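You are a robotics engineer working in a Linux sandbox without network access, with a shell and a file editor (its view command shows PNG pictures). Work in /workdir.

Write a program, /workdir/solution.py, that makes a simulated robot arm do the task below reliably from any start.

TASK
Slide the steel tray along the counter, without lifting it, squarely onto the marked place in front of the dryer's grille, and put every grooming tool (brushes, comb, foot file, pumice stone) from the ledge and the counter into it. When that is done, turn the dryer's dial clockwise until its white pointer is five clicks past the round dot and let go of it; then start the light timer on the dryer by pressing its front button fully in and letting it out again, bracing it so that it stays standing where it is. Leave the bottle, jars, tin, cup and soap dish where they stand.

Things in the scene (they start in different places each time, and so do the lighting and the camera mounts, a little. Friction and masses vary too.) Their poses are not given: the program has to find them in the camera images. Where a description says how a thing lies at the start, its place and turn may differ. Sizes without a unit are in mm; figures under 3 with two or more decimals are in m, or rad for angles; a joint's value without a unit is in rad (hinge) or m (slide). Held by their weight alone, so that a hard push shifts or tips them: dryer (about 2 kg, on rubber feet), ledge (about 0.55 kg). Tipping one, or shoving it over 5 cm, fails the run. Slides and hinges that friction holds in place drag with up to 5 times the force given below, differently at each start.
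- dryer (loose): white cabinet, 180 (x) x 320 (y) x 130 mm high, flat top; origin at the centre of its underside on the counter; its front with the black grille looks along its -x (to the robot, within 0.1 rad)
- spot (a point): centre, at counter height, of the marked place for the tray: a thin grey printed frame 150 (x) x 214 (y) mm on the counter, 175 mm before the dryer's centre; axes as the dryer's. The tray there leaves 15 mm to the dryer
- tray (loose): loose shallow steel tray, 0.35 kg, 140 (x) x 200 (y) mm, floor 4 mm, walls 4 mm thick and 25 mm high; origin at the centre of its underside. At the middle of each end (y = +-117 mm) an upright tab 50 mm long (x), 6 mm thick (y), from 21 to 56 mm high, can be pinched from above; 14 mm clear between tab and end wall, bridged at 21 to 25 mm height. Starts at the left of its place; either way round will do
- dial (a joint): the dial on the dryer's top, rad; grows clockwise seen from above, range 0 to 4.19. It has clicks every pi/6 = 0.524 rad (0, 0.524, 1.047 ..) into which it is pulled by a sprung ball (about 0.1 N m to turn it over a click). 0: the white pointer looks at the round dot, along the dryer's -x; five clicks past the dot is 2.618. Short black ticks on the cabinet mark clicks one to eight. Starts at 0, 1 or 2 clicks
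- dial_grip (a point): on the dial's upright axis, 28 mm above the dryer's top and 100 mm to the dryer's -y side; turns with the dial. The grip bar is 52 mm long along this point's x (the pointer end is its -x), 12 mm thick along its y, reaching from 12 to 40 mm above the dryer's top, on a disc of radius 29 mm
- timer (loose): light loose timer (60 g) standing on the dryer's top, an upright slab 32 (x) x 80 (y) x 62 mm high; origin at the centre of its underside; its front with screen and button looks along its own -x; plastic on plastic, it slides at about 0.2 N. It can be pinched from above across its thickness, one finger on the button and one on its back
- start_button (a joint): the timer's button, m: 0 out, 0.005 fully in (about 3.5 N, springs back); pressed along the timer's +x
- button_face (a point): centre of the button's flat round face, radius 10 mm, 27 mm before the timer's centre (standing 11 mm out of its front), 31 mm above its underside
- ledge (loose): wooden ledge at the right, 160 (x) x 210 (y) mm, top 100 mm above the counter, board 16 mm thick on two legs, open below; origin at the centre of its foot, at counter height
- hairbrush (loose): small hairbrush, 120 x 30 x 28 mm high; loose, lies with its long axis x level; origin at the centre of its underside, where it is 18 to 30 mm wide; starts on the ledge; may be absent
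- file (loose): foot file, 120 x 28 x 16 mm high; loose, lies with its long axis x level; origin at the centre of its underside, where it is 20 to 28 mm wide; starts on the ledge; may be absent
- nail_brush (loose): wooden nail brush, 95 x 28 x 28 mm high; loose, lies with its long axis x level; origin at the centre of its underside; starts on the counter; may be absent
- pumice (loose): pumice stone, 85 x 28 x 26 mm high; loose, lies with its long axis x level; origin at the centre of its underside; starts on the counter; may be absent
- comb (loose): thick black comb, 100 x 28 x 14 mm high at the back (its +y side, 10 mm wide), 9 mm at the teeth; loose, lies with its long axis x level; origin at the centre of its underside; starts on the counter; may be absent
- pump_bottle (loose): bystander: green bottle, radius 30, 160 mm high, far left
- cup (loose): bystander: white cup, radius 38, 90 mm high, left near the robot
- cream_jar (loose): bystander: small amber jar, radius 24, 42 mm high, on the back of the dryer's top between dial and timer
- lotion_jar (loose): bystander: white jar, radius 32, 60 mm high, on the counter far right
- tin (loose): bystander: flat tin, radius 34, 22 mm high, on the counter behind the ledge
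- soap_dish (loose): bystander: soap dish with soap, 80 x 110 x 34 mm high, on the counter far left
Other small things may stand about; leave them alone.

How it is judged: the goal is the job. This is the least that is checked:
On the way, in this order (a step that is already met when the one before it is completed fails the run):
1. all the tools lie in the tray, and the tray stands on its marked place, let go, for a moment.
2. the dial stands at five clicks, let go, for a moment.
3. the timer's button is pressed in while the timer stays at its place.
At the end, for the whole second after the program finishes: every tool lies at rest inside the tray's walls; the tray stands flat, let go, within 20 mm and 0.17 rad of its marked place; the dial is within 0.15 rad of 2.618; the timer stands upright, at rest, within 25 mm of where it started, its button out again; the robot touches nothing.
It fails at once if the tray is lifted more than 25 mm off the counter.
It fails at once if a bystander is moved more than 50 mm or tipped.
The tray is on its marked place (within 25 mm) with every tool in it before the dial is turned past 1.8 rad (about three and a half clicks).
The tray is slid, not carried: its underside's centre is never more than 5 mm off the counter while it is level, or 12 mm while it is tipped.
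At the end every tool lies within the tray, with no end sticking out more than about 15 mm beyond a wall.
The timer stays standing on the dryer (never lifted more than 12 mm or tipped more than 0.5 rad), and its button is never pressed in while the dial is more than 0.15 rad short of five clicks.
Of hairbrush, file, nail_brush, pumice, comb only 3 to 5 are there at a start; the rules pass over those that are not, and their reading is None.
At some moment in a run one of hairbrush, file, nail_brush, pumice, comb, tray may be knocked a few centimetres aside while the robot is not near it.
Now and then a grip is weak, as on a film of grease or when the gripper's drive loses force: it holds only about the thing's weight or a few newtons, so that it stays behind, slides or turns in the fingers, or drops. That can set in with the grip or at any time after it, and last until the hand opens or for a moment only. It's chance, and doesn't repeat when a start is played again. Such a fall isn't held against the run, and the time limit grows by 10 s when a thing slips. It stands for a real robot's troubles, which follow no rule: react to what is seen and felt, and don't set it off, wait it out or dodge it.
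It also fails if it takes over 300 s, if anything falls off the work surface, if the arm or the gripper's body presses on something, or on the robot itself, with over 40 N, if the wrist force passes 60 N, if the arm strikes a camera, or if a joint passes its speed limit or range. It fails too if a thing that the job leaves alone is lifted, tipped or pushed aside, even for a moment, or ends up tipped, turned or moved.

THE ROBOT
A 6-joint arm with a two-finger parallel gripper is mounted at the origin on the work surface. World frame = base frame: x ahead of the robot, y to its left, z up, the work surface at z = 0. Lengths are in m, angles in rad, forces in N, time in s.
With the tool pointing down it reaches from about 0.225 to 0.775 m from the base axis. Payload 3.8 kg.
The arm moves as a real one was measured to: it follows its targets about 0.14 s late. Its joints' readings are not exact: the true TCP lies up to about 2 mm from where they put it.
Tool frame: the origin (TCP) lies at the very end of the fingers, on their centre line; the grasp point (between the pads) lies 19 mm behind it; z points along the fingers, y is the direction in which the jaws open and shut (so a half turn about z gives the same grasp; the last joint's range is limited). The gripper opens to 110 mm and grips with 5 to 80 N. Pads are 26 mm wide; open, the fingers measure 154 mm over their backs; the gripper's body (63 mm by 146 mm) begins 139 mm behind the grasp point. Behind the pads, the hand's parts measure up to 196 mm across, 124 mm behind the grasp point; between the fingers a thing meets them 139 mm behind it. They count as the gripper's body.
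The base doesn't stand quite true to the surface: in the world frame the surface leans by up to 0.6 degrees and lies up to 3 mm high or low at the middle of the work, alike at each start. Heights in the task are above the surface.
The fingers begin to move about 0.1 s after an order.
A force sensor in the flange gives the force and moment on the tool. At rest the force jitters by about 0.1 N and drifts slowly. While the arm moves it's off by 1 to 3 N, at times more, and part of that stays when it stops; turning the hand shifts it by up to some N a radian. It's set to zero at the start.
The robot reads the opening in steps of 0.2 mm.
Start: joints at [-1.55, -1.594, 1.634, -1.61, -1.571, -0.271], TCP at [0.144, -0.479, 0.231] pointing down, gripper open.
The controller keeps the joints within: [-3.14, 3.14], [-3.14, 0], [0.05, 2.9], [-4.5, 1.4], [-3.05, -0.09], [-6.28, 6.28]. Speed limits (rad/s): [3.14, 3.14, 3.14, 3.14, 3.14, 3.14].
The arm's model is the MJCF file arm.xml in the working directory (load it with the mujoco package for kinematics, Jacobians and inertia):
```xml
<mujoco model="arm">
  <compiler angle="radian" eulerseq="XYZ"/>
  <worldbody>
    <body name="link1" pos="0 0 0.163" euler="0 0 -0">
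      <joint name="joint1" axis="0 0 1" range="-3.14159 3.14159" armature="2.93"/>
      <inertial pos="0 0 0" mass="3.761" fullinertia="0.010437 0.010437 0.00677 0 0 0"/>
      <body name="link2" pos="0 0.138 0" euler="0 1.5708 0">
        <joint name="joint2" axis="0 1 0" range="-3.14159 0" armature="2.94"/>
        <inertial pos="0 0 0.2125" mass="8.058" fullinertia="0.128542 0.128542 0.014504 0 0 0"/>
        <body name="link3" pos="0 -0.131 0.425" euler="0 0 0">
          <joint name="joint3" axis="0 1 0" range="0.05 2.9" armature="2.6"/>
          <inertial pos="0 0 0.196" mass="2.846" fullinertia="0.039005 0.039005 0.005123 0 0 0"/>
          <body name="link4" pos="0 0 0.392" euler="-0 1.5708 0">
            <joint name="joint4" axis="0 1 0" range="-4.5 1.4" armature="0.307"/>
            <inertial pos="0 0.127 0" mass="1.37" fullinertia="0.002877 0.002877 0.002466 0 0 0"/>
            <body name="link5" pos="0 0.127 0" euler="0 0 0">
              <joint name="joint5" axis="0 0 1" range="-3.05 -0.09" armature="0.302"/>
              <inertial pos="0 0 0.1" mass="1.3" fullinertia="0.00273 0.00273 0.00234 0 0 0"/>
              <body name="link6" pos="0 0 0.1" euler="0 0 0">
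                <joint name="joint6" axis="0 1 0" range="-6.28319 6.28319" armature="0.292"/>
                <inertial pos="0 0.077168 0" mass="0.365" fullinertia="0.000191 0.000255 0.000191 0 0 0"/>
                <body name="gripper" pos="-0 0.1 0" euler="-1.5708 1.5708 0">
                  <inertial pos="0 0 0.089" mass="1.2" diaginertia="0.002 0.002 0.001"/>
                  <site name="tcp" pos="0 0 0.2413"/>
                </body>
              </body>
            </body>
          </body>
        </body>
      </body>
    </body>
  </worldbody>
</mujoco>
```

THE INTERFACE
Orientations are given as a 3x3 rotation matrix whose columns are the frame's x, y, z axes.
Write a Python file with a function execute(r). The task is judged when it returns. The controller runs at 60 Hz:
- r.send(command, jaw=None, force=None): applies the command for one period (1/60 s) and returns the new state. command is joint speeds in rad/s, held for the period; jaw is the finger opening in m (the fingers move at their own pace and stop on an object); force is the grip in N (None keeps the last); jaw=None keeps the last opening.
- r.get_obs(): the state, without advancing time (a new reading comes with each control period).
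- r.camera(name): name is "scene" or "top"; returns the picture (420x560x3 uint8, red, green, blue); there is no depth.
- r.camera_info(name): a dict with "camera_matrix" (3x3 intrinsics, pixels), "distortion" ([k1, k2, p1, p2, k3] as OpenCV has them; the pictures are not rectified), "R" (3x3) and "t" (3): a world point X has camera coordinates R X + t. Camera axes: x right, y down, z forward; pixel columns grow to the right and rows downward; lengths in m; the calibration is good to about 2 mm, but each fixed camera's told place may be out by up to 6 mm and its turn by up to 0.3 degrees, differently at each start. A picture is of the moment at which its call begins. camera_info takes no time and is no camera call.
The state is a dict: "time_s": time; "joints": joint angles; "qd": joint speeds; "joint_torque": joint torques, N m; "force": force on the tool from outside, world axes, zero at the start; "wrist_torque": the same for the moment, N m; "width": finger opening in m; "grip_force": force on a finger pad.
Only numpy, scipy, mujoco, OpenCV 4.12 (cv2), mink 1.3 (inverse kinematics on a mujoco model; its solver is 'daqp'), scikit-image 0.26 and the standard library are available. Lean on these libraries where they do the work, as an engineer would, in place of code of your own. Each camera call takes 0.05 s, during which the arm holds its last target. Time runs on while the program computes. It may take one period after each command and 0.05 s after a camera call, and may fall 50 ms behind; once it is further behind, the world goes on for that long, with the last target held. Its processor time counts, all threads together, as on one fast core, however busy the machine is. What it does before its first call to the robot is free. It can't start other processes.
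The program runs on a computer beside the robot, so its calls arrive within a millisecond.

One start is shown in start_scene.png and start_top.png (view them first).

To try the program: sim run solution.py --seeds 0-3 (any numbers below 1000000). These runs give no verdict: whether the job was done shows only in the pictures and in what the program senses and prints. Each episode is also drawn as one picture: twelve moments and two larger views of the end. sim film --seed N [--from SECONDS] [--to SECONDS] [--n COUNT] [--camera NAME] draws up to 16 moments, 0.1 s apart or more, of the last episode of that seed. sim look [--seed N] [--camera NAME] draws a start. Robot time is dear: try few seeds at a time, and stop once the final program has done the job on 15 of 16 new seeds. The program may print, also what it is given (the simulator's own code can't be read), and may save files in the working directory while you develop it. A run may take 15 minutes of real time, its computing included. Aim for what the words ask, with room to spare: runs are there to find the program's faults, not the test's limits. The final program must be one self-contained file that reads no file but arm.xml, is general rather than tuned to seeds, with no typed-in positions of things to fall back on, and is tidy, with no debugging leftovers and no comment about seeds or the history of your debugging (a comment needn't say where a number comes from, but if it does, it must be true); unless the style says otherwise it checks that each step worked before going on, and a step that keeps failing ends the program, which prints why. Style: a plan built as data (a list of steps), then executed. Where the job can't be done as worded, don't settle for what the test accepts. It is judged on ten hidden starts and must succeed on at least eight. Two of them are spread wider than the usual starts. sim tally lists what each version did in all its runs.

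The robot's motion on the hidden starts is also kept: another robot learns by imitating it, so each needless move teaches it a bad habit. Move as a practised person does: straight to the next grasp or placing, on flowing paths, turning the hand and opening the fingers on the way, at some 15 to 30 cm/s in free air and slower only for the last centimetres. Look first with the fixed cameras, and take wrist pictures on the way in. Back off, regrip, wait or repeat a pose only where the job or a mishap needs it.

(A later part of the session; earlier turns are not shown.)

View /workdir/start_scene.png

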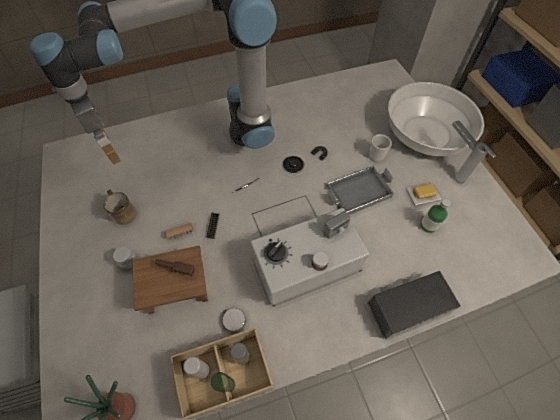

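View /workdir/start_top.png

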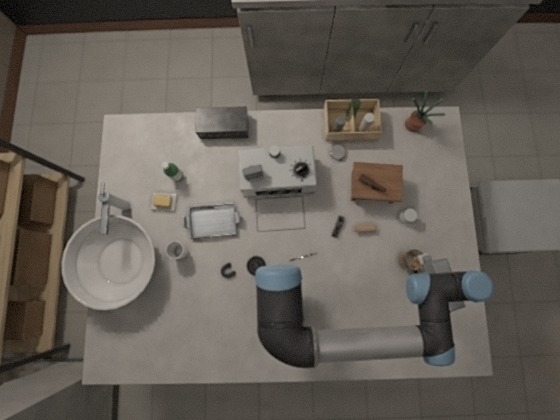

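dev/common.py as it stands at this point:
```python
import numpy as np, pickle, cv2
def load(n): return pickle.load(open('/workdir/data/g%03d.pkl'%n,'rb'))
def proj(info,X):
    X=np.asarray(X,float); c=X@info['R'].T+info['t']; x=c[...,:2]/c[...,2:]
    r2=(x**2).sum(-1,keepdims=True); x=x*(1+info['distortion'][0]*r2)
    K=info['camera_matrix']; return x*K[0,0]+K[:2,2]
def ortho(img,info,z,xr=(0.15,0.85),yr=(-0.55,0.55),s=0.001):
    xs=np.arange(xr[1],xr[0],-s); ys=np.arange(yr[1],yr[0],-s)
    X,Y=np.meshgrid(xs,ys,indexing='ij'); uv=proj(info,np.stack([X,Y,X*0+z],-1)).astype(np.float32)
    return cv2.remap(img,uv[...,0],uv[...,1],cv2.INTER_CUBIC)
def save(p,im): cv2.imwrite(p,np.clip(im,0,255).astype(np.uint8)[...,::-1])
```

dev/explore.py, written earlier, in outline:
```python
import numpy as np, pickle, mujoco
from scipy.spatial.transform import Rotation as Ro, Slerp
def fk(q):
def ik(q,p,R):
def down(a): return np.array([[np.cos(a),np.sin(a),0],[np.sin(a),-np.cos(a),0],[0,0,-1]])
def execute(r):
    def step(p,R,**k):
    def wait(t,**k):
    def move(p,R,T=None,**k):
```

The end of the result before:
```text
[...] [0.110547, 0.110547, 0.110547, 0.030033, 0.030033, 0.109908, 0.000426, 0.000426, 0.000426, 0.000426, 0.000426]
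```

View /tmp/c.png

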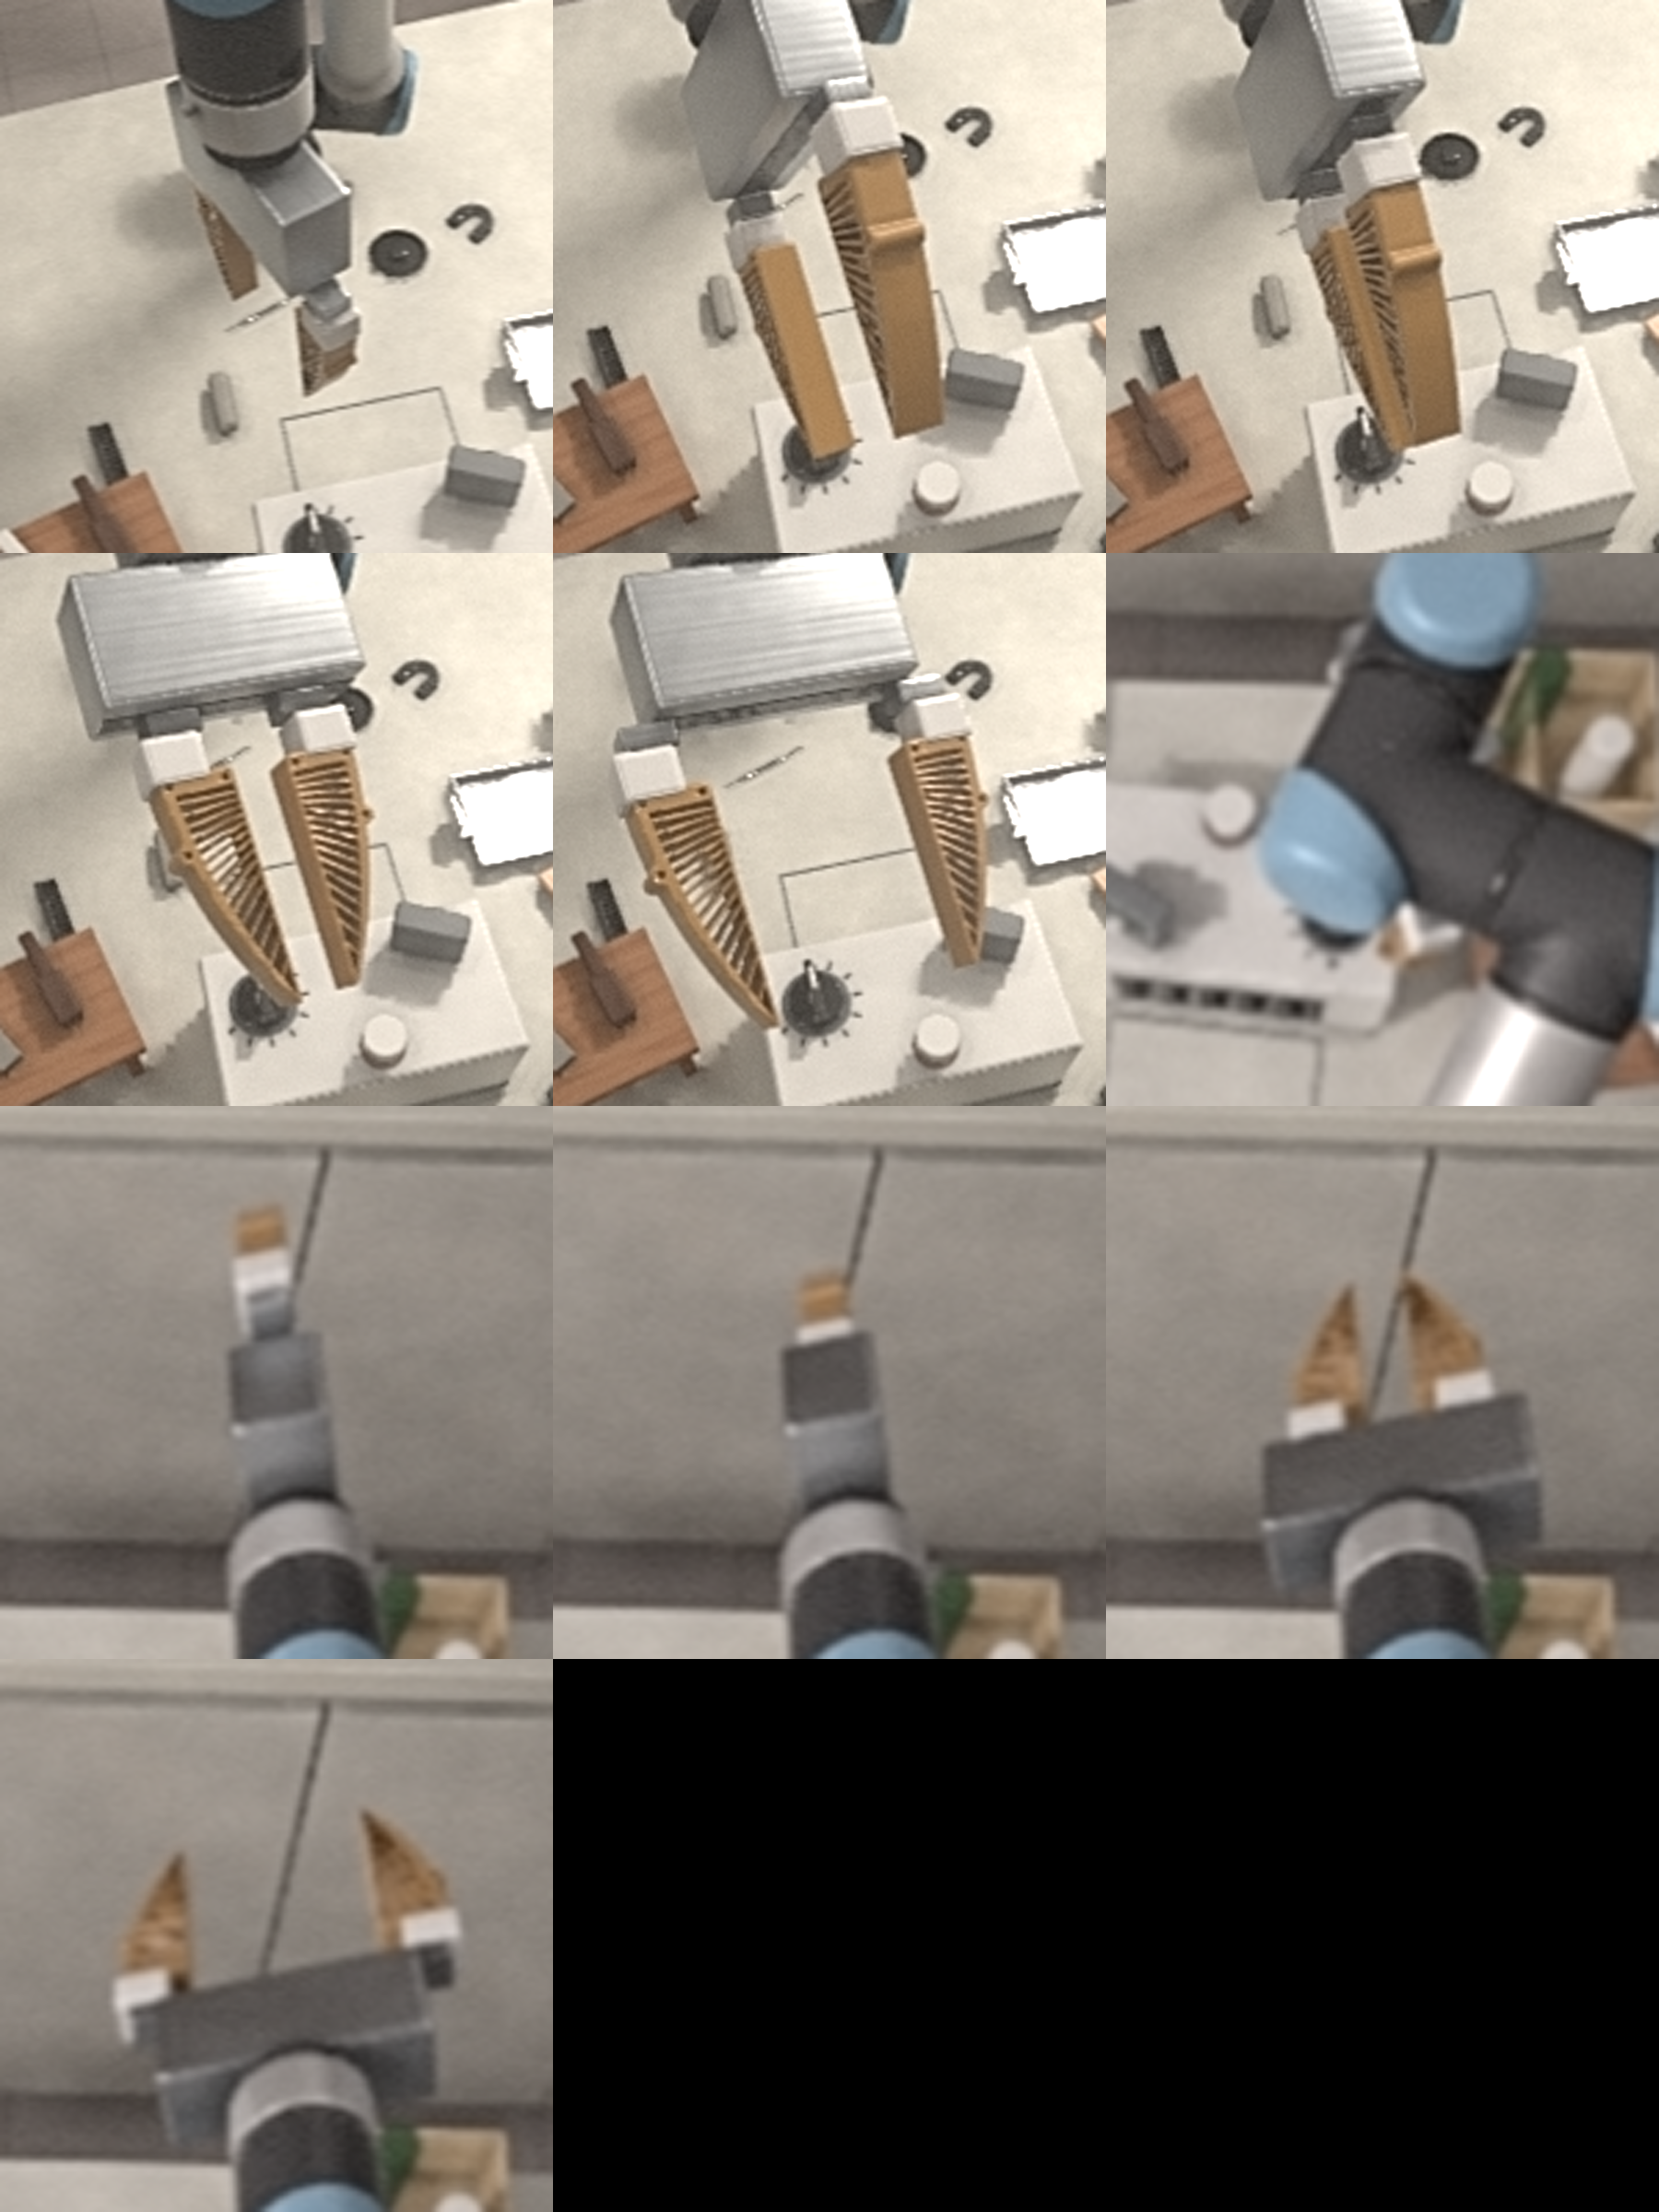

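```bash
cd /workdir; cat > dev/v2.py <<'E'
from common import *
import explore
d=pickle.load(open('dev/explore.pkl','rb'))
ims=[]
for k,c in((5,'scene'),(4,'scene'),(5,'top')):
  p=d['pics'][k]; info=d['info'][c]; x,R=explore.fk(p['obs']['joints'])
  C=-info['R'].T@info['t']; sx=np.sign((C-x)@R[:,0])
  Z,Y=np.meshgrid(np.arange(-.2,.02,.00025),np.arange(-.11,.11,.00025),indexing='ij')
  uv=proj(info,x+Z[...,None]*R[:,2]+Y[...,None]*R[:,1]+sx*.013*R[:,0]).astype(np.float32)
  im=cv2.remap(np.mean(p[c],0).astype(np.float32),uv[...,0],uv[...,1],cv2.INTER_CUBIC)*1.3
  im[::40]*=.7; im[:,::40]*=.7; im[800]=(255,0,0); im[:,440]=(255,0,0); ims.append(im)
save('/tmp/c.png',np.hstack(ims[:2]))
rows=[]
for n in (1,3,6,11,14,17):
  d=load(n); r=[]
  for c in('scene','top'):
    r.append(ortho(np.mean(d[c],0).astype(np.float32),d[c+'_info'],.12,(.42,.68),(-.55,-.2),.0007)*1.5)
  rows.append(np.hstack(r))
save('/tmp/d.png',np.vstack([np.hstack(rows[i:i+2]) for i in (0,2,4)]))
rows=[]
for n in (0,3,5,8,13,18):
  d=load(n); r=[]
  for c in('scene','top'):
    r.append(ortho(np.mean(d[c],0).astype(np.float32),d[c+'_info'],.15,(.52,.8),(-.22,.22),.0008)*1.3)
  rows.append(np.hstack(r))
save('/tmp/e.png',np.vstack([np.hstack(rows[i:i+2]) for i in (0,2,4)]))
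E
python dev/v2.py
```

View /tmp/c.png

View /tmp/d.png

View /tmp/e.png

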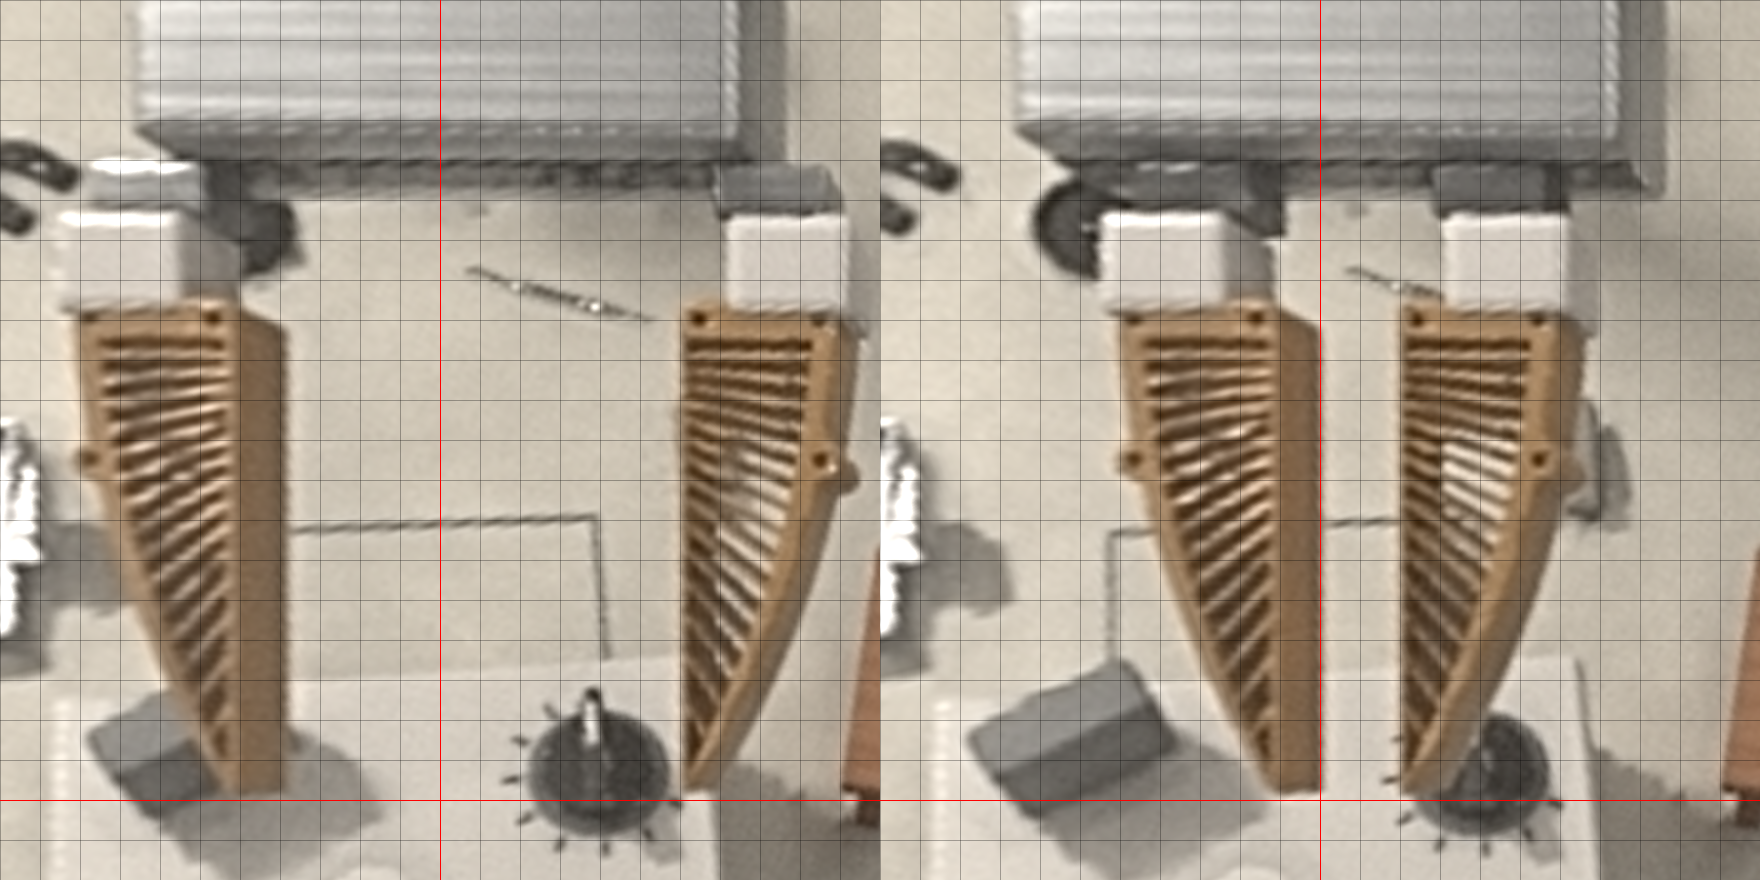

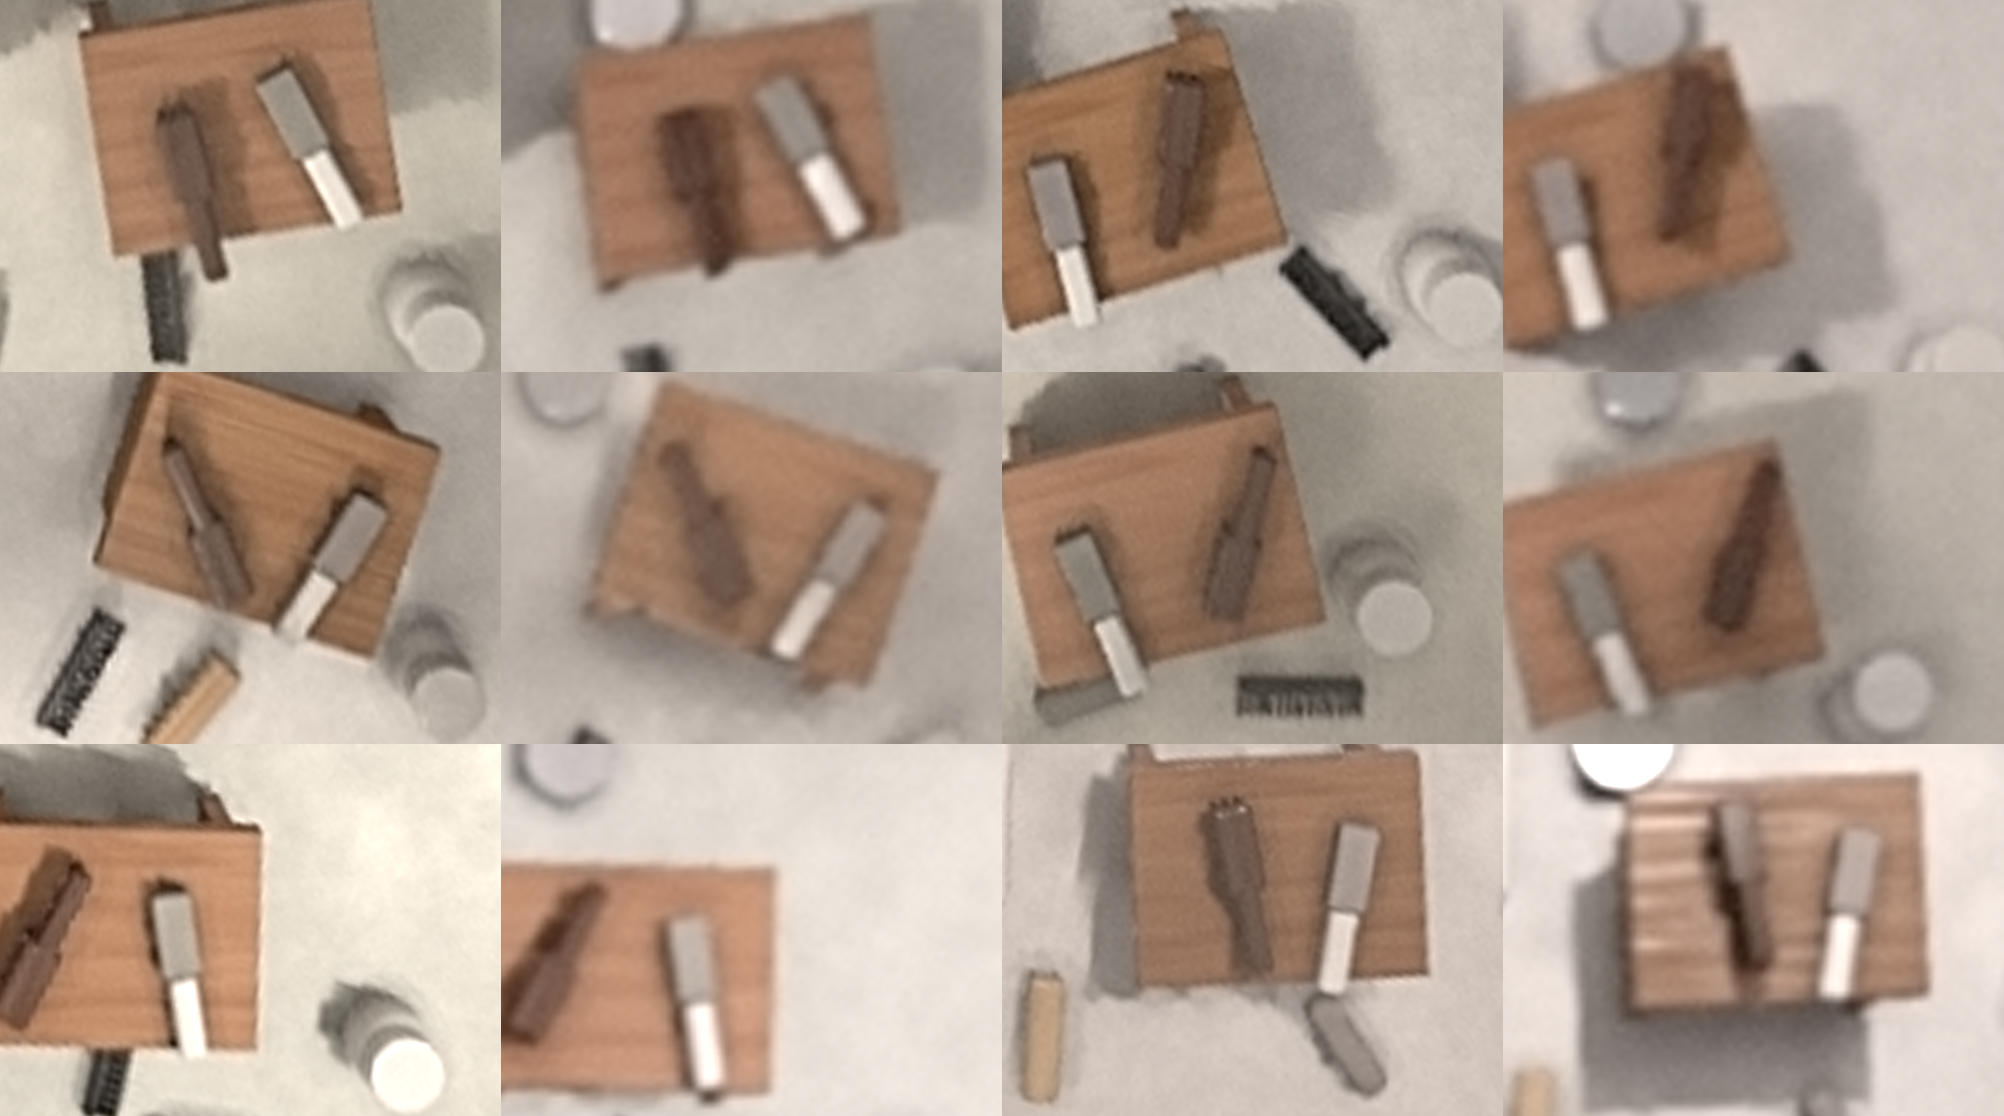

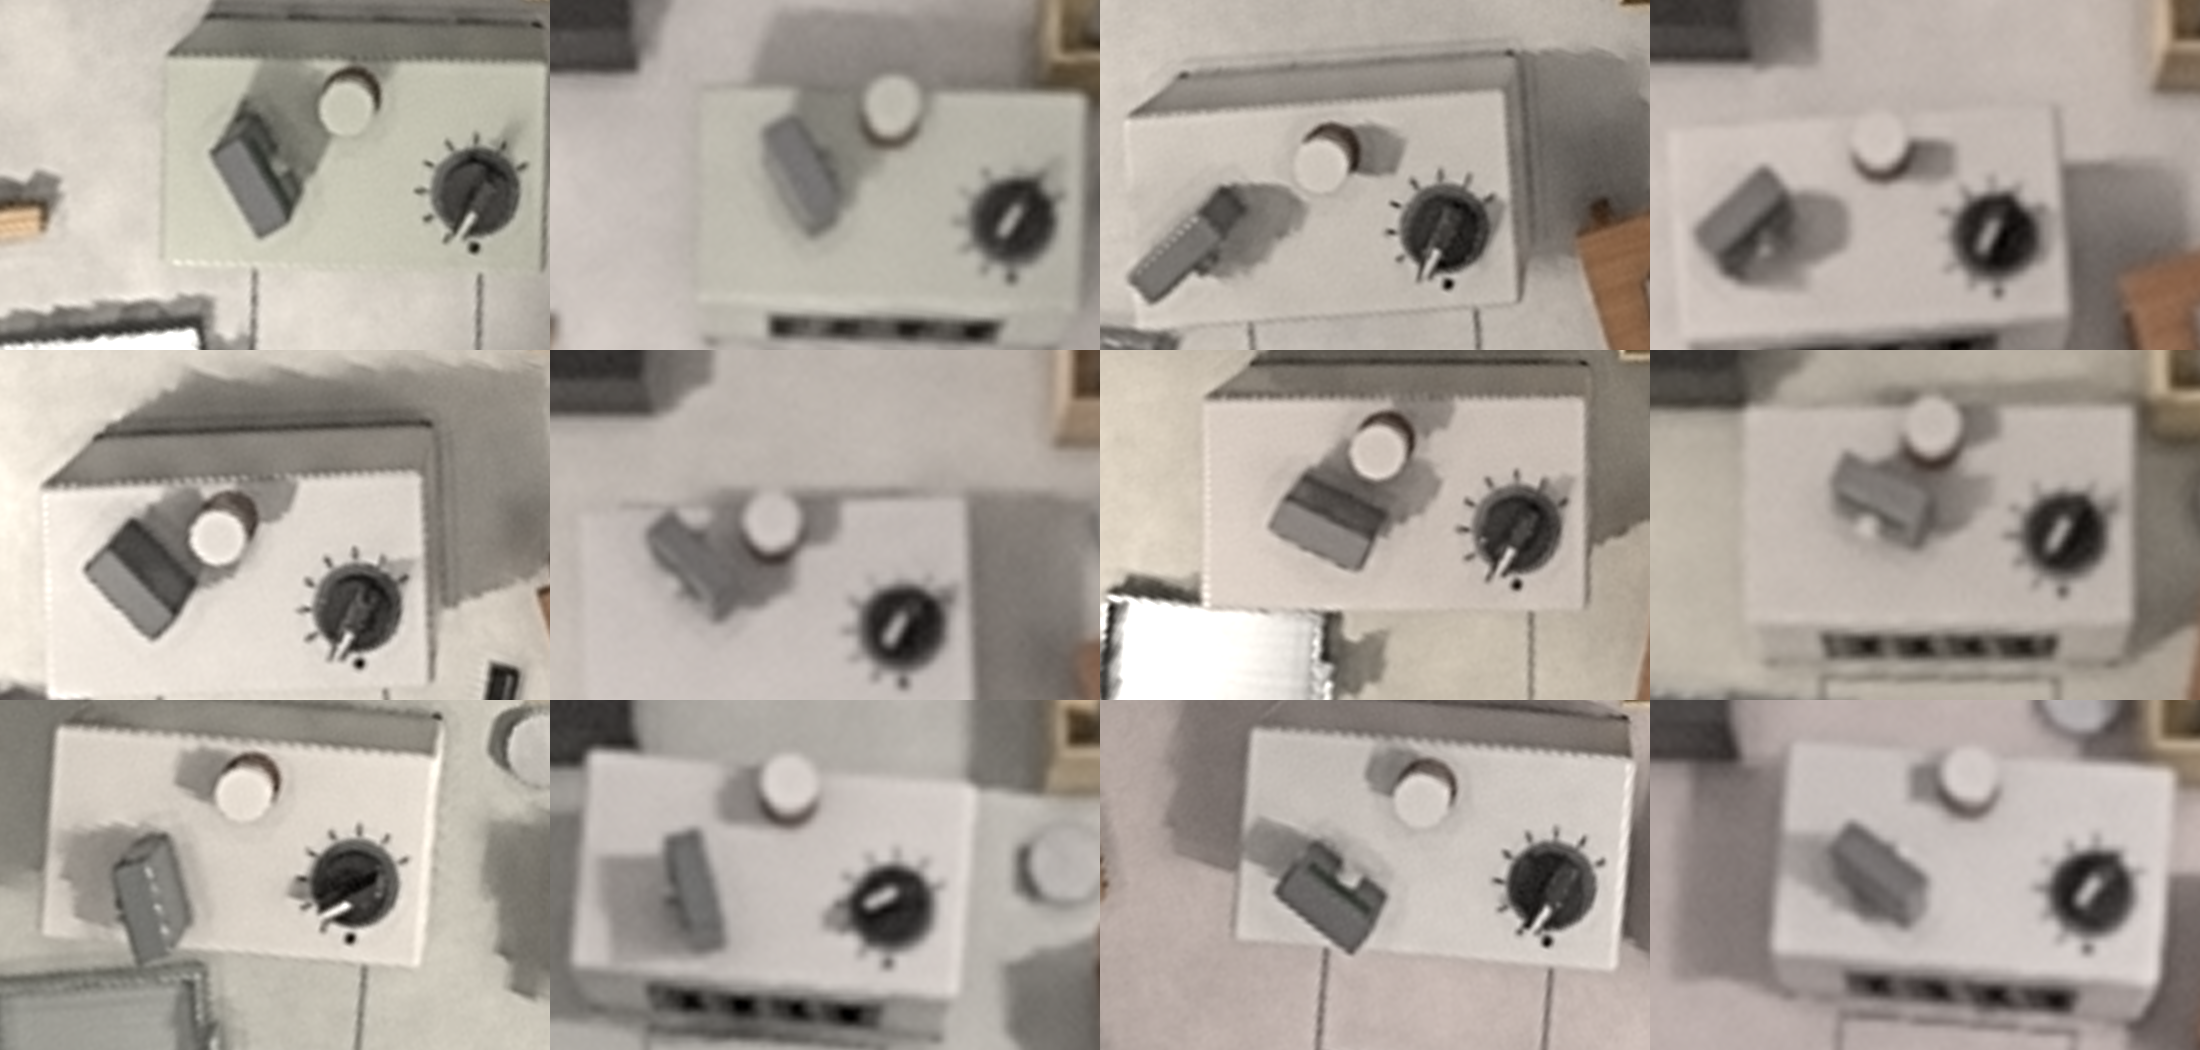

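```bash
cd /workdir; cat > dev/v3.py <<'E'
from common import *
# colour survey: white-balanced luminance and warmth
for c in ('top','scene'):
  ims=[]
  for n in (2,9,15,17,16,6):
    d=load(n); im=ortho(np.mean(d[c],0).astype(np.float32),d[c+'_info'],0.03,(0.25,0.75),(-0.6,0.55),0.0018)
    w=np.median(im.reshape(-1,3),0); rel=im/w
    warm=(rel[...,0]-rel[...,2])/(rel[...,0]+rel[...,2]+.05)
    lum=rel.mean(2); lum=lum/cv2.medianBlur((lum*100).clip(1,255).astype(np.uint8),91)*100
    ims.append(np.hstack([im*1.3]+[cv2.applyColorMap(np.clip(a,0,255).astype(np.uint8),cv2.COLORMAP_TURBO)[...,::-1] for a in(warm*500+25,lum*200)]))
  save('/tmp/%s.png'%c,np.vstack(ims))
d=load(0)
for c in('top','scene'):
  print([(-load(n)[c+'_info']['R'].T@load(n)[c+'_info']['t']).round(2).tolist() for n in range(5)])
E
python dev/v3.py
```

View /tmp/top.png

View /tmp/scene.png

```text
[[0.19, 0.02, 1.43], [0.19, -0.0, 1.45], [0.21, -0.01, 1.46], [0.19, -0.01, 1.43], [0.22, -0.01, 1.47]]
[[0.99, -0.18, 1.08], [1.0, -0.2, 1.08], [1.02, -0.18, 1.07], [0.98, -0.17, 1.07], [0.99, -0.17, 1.07]]
```

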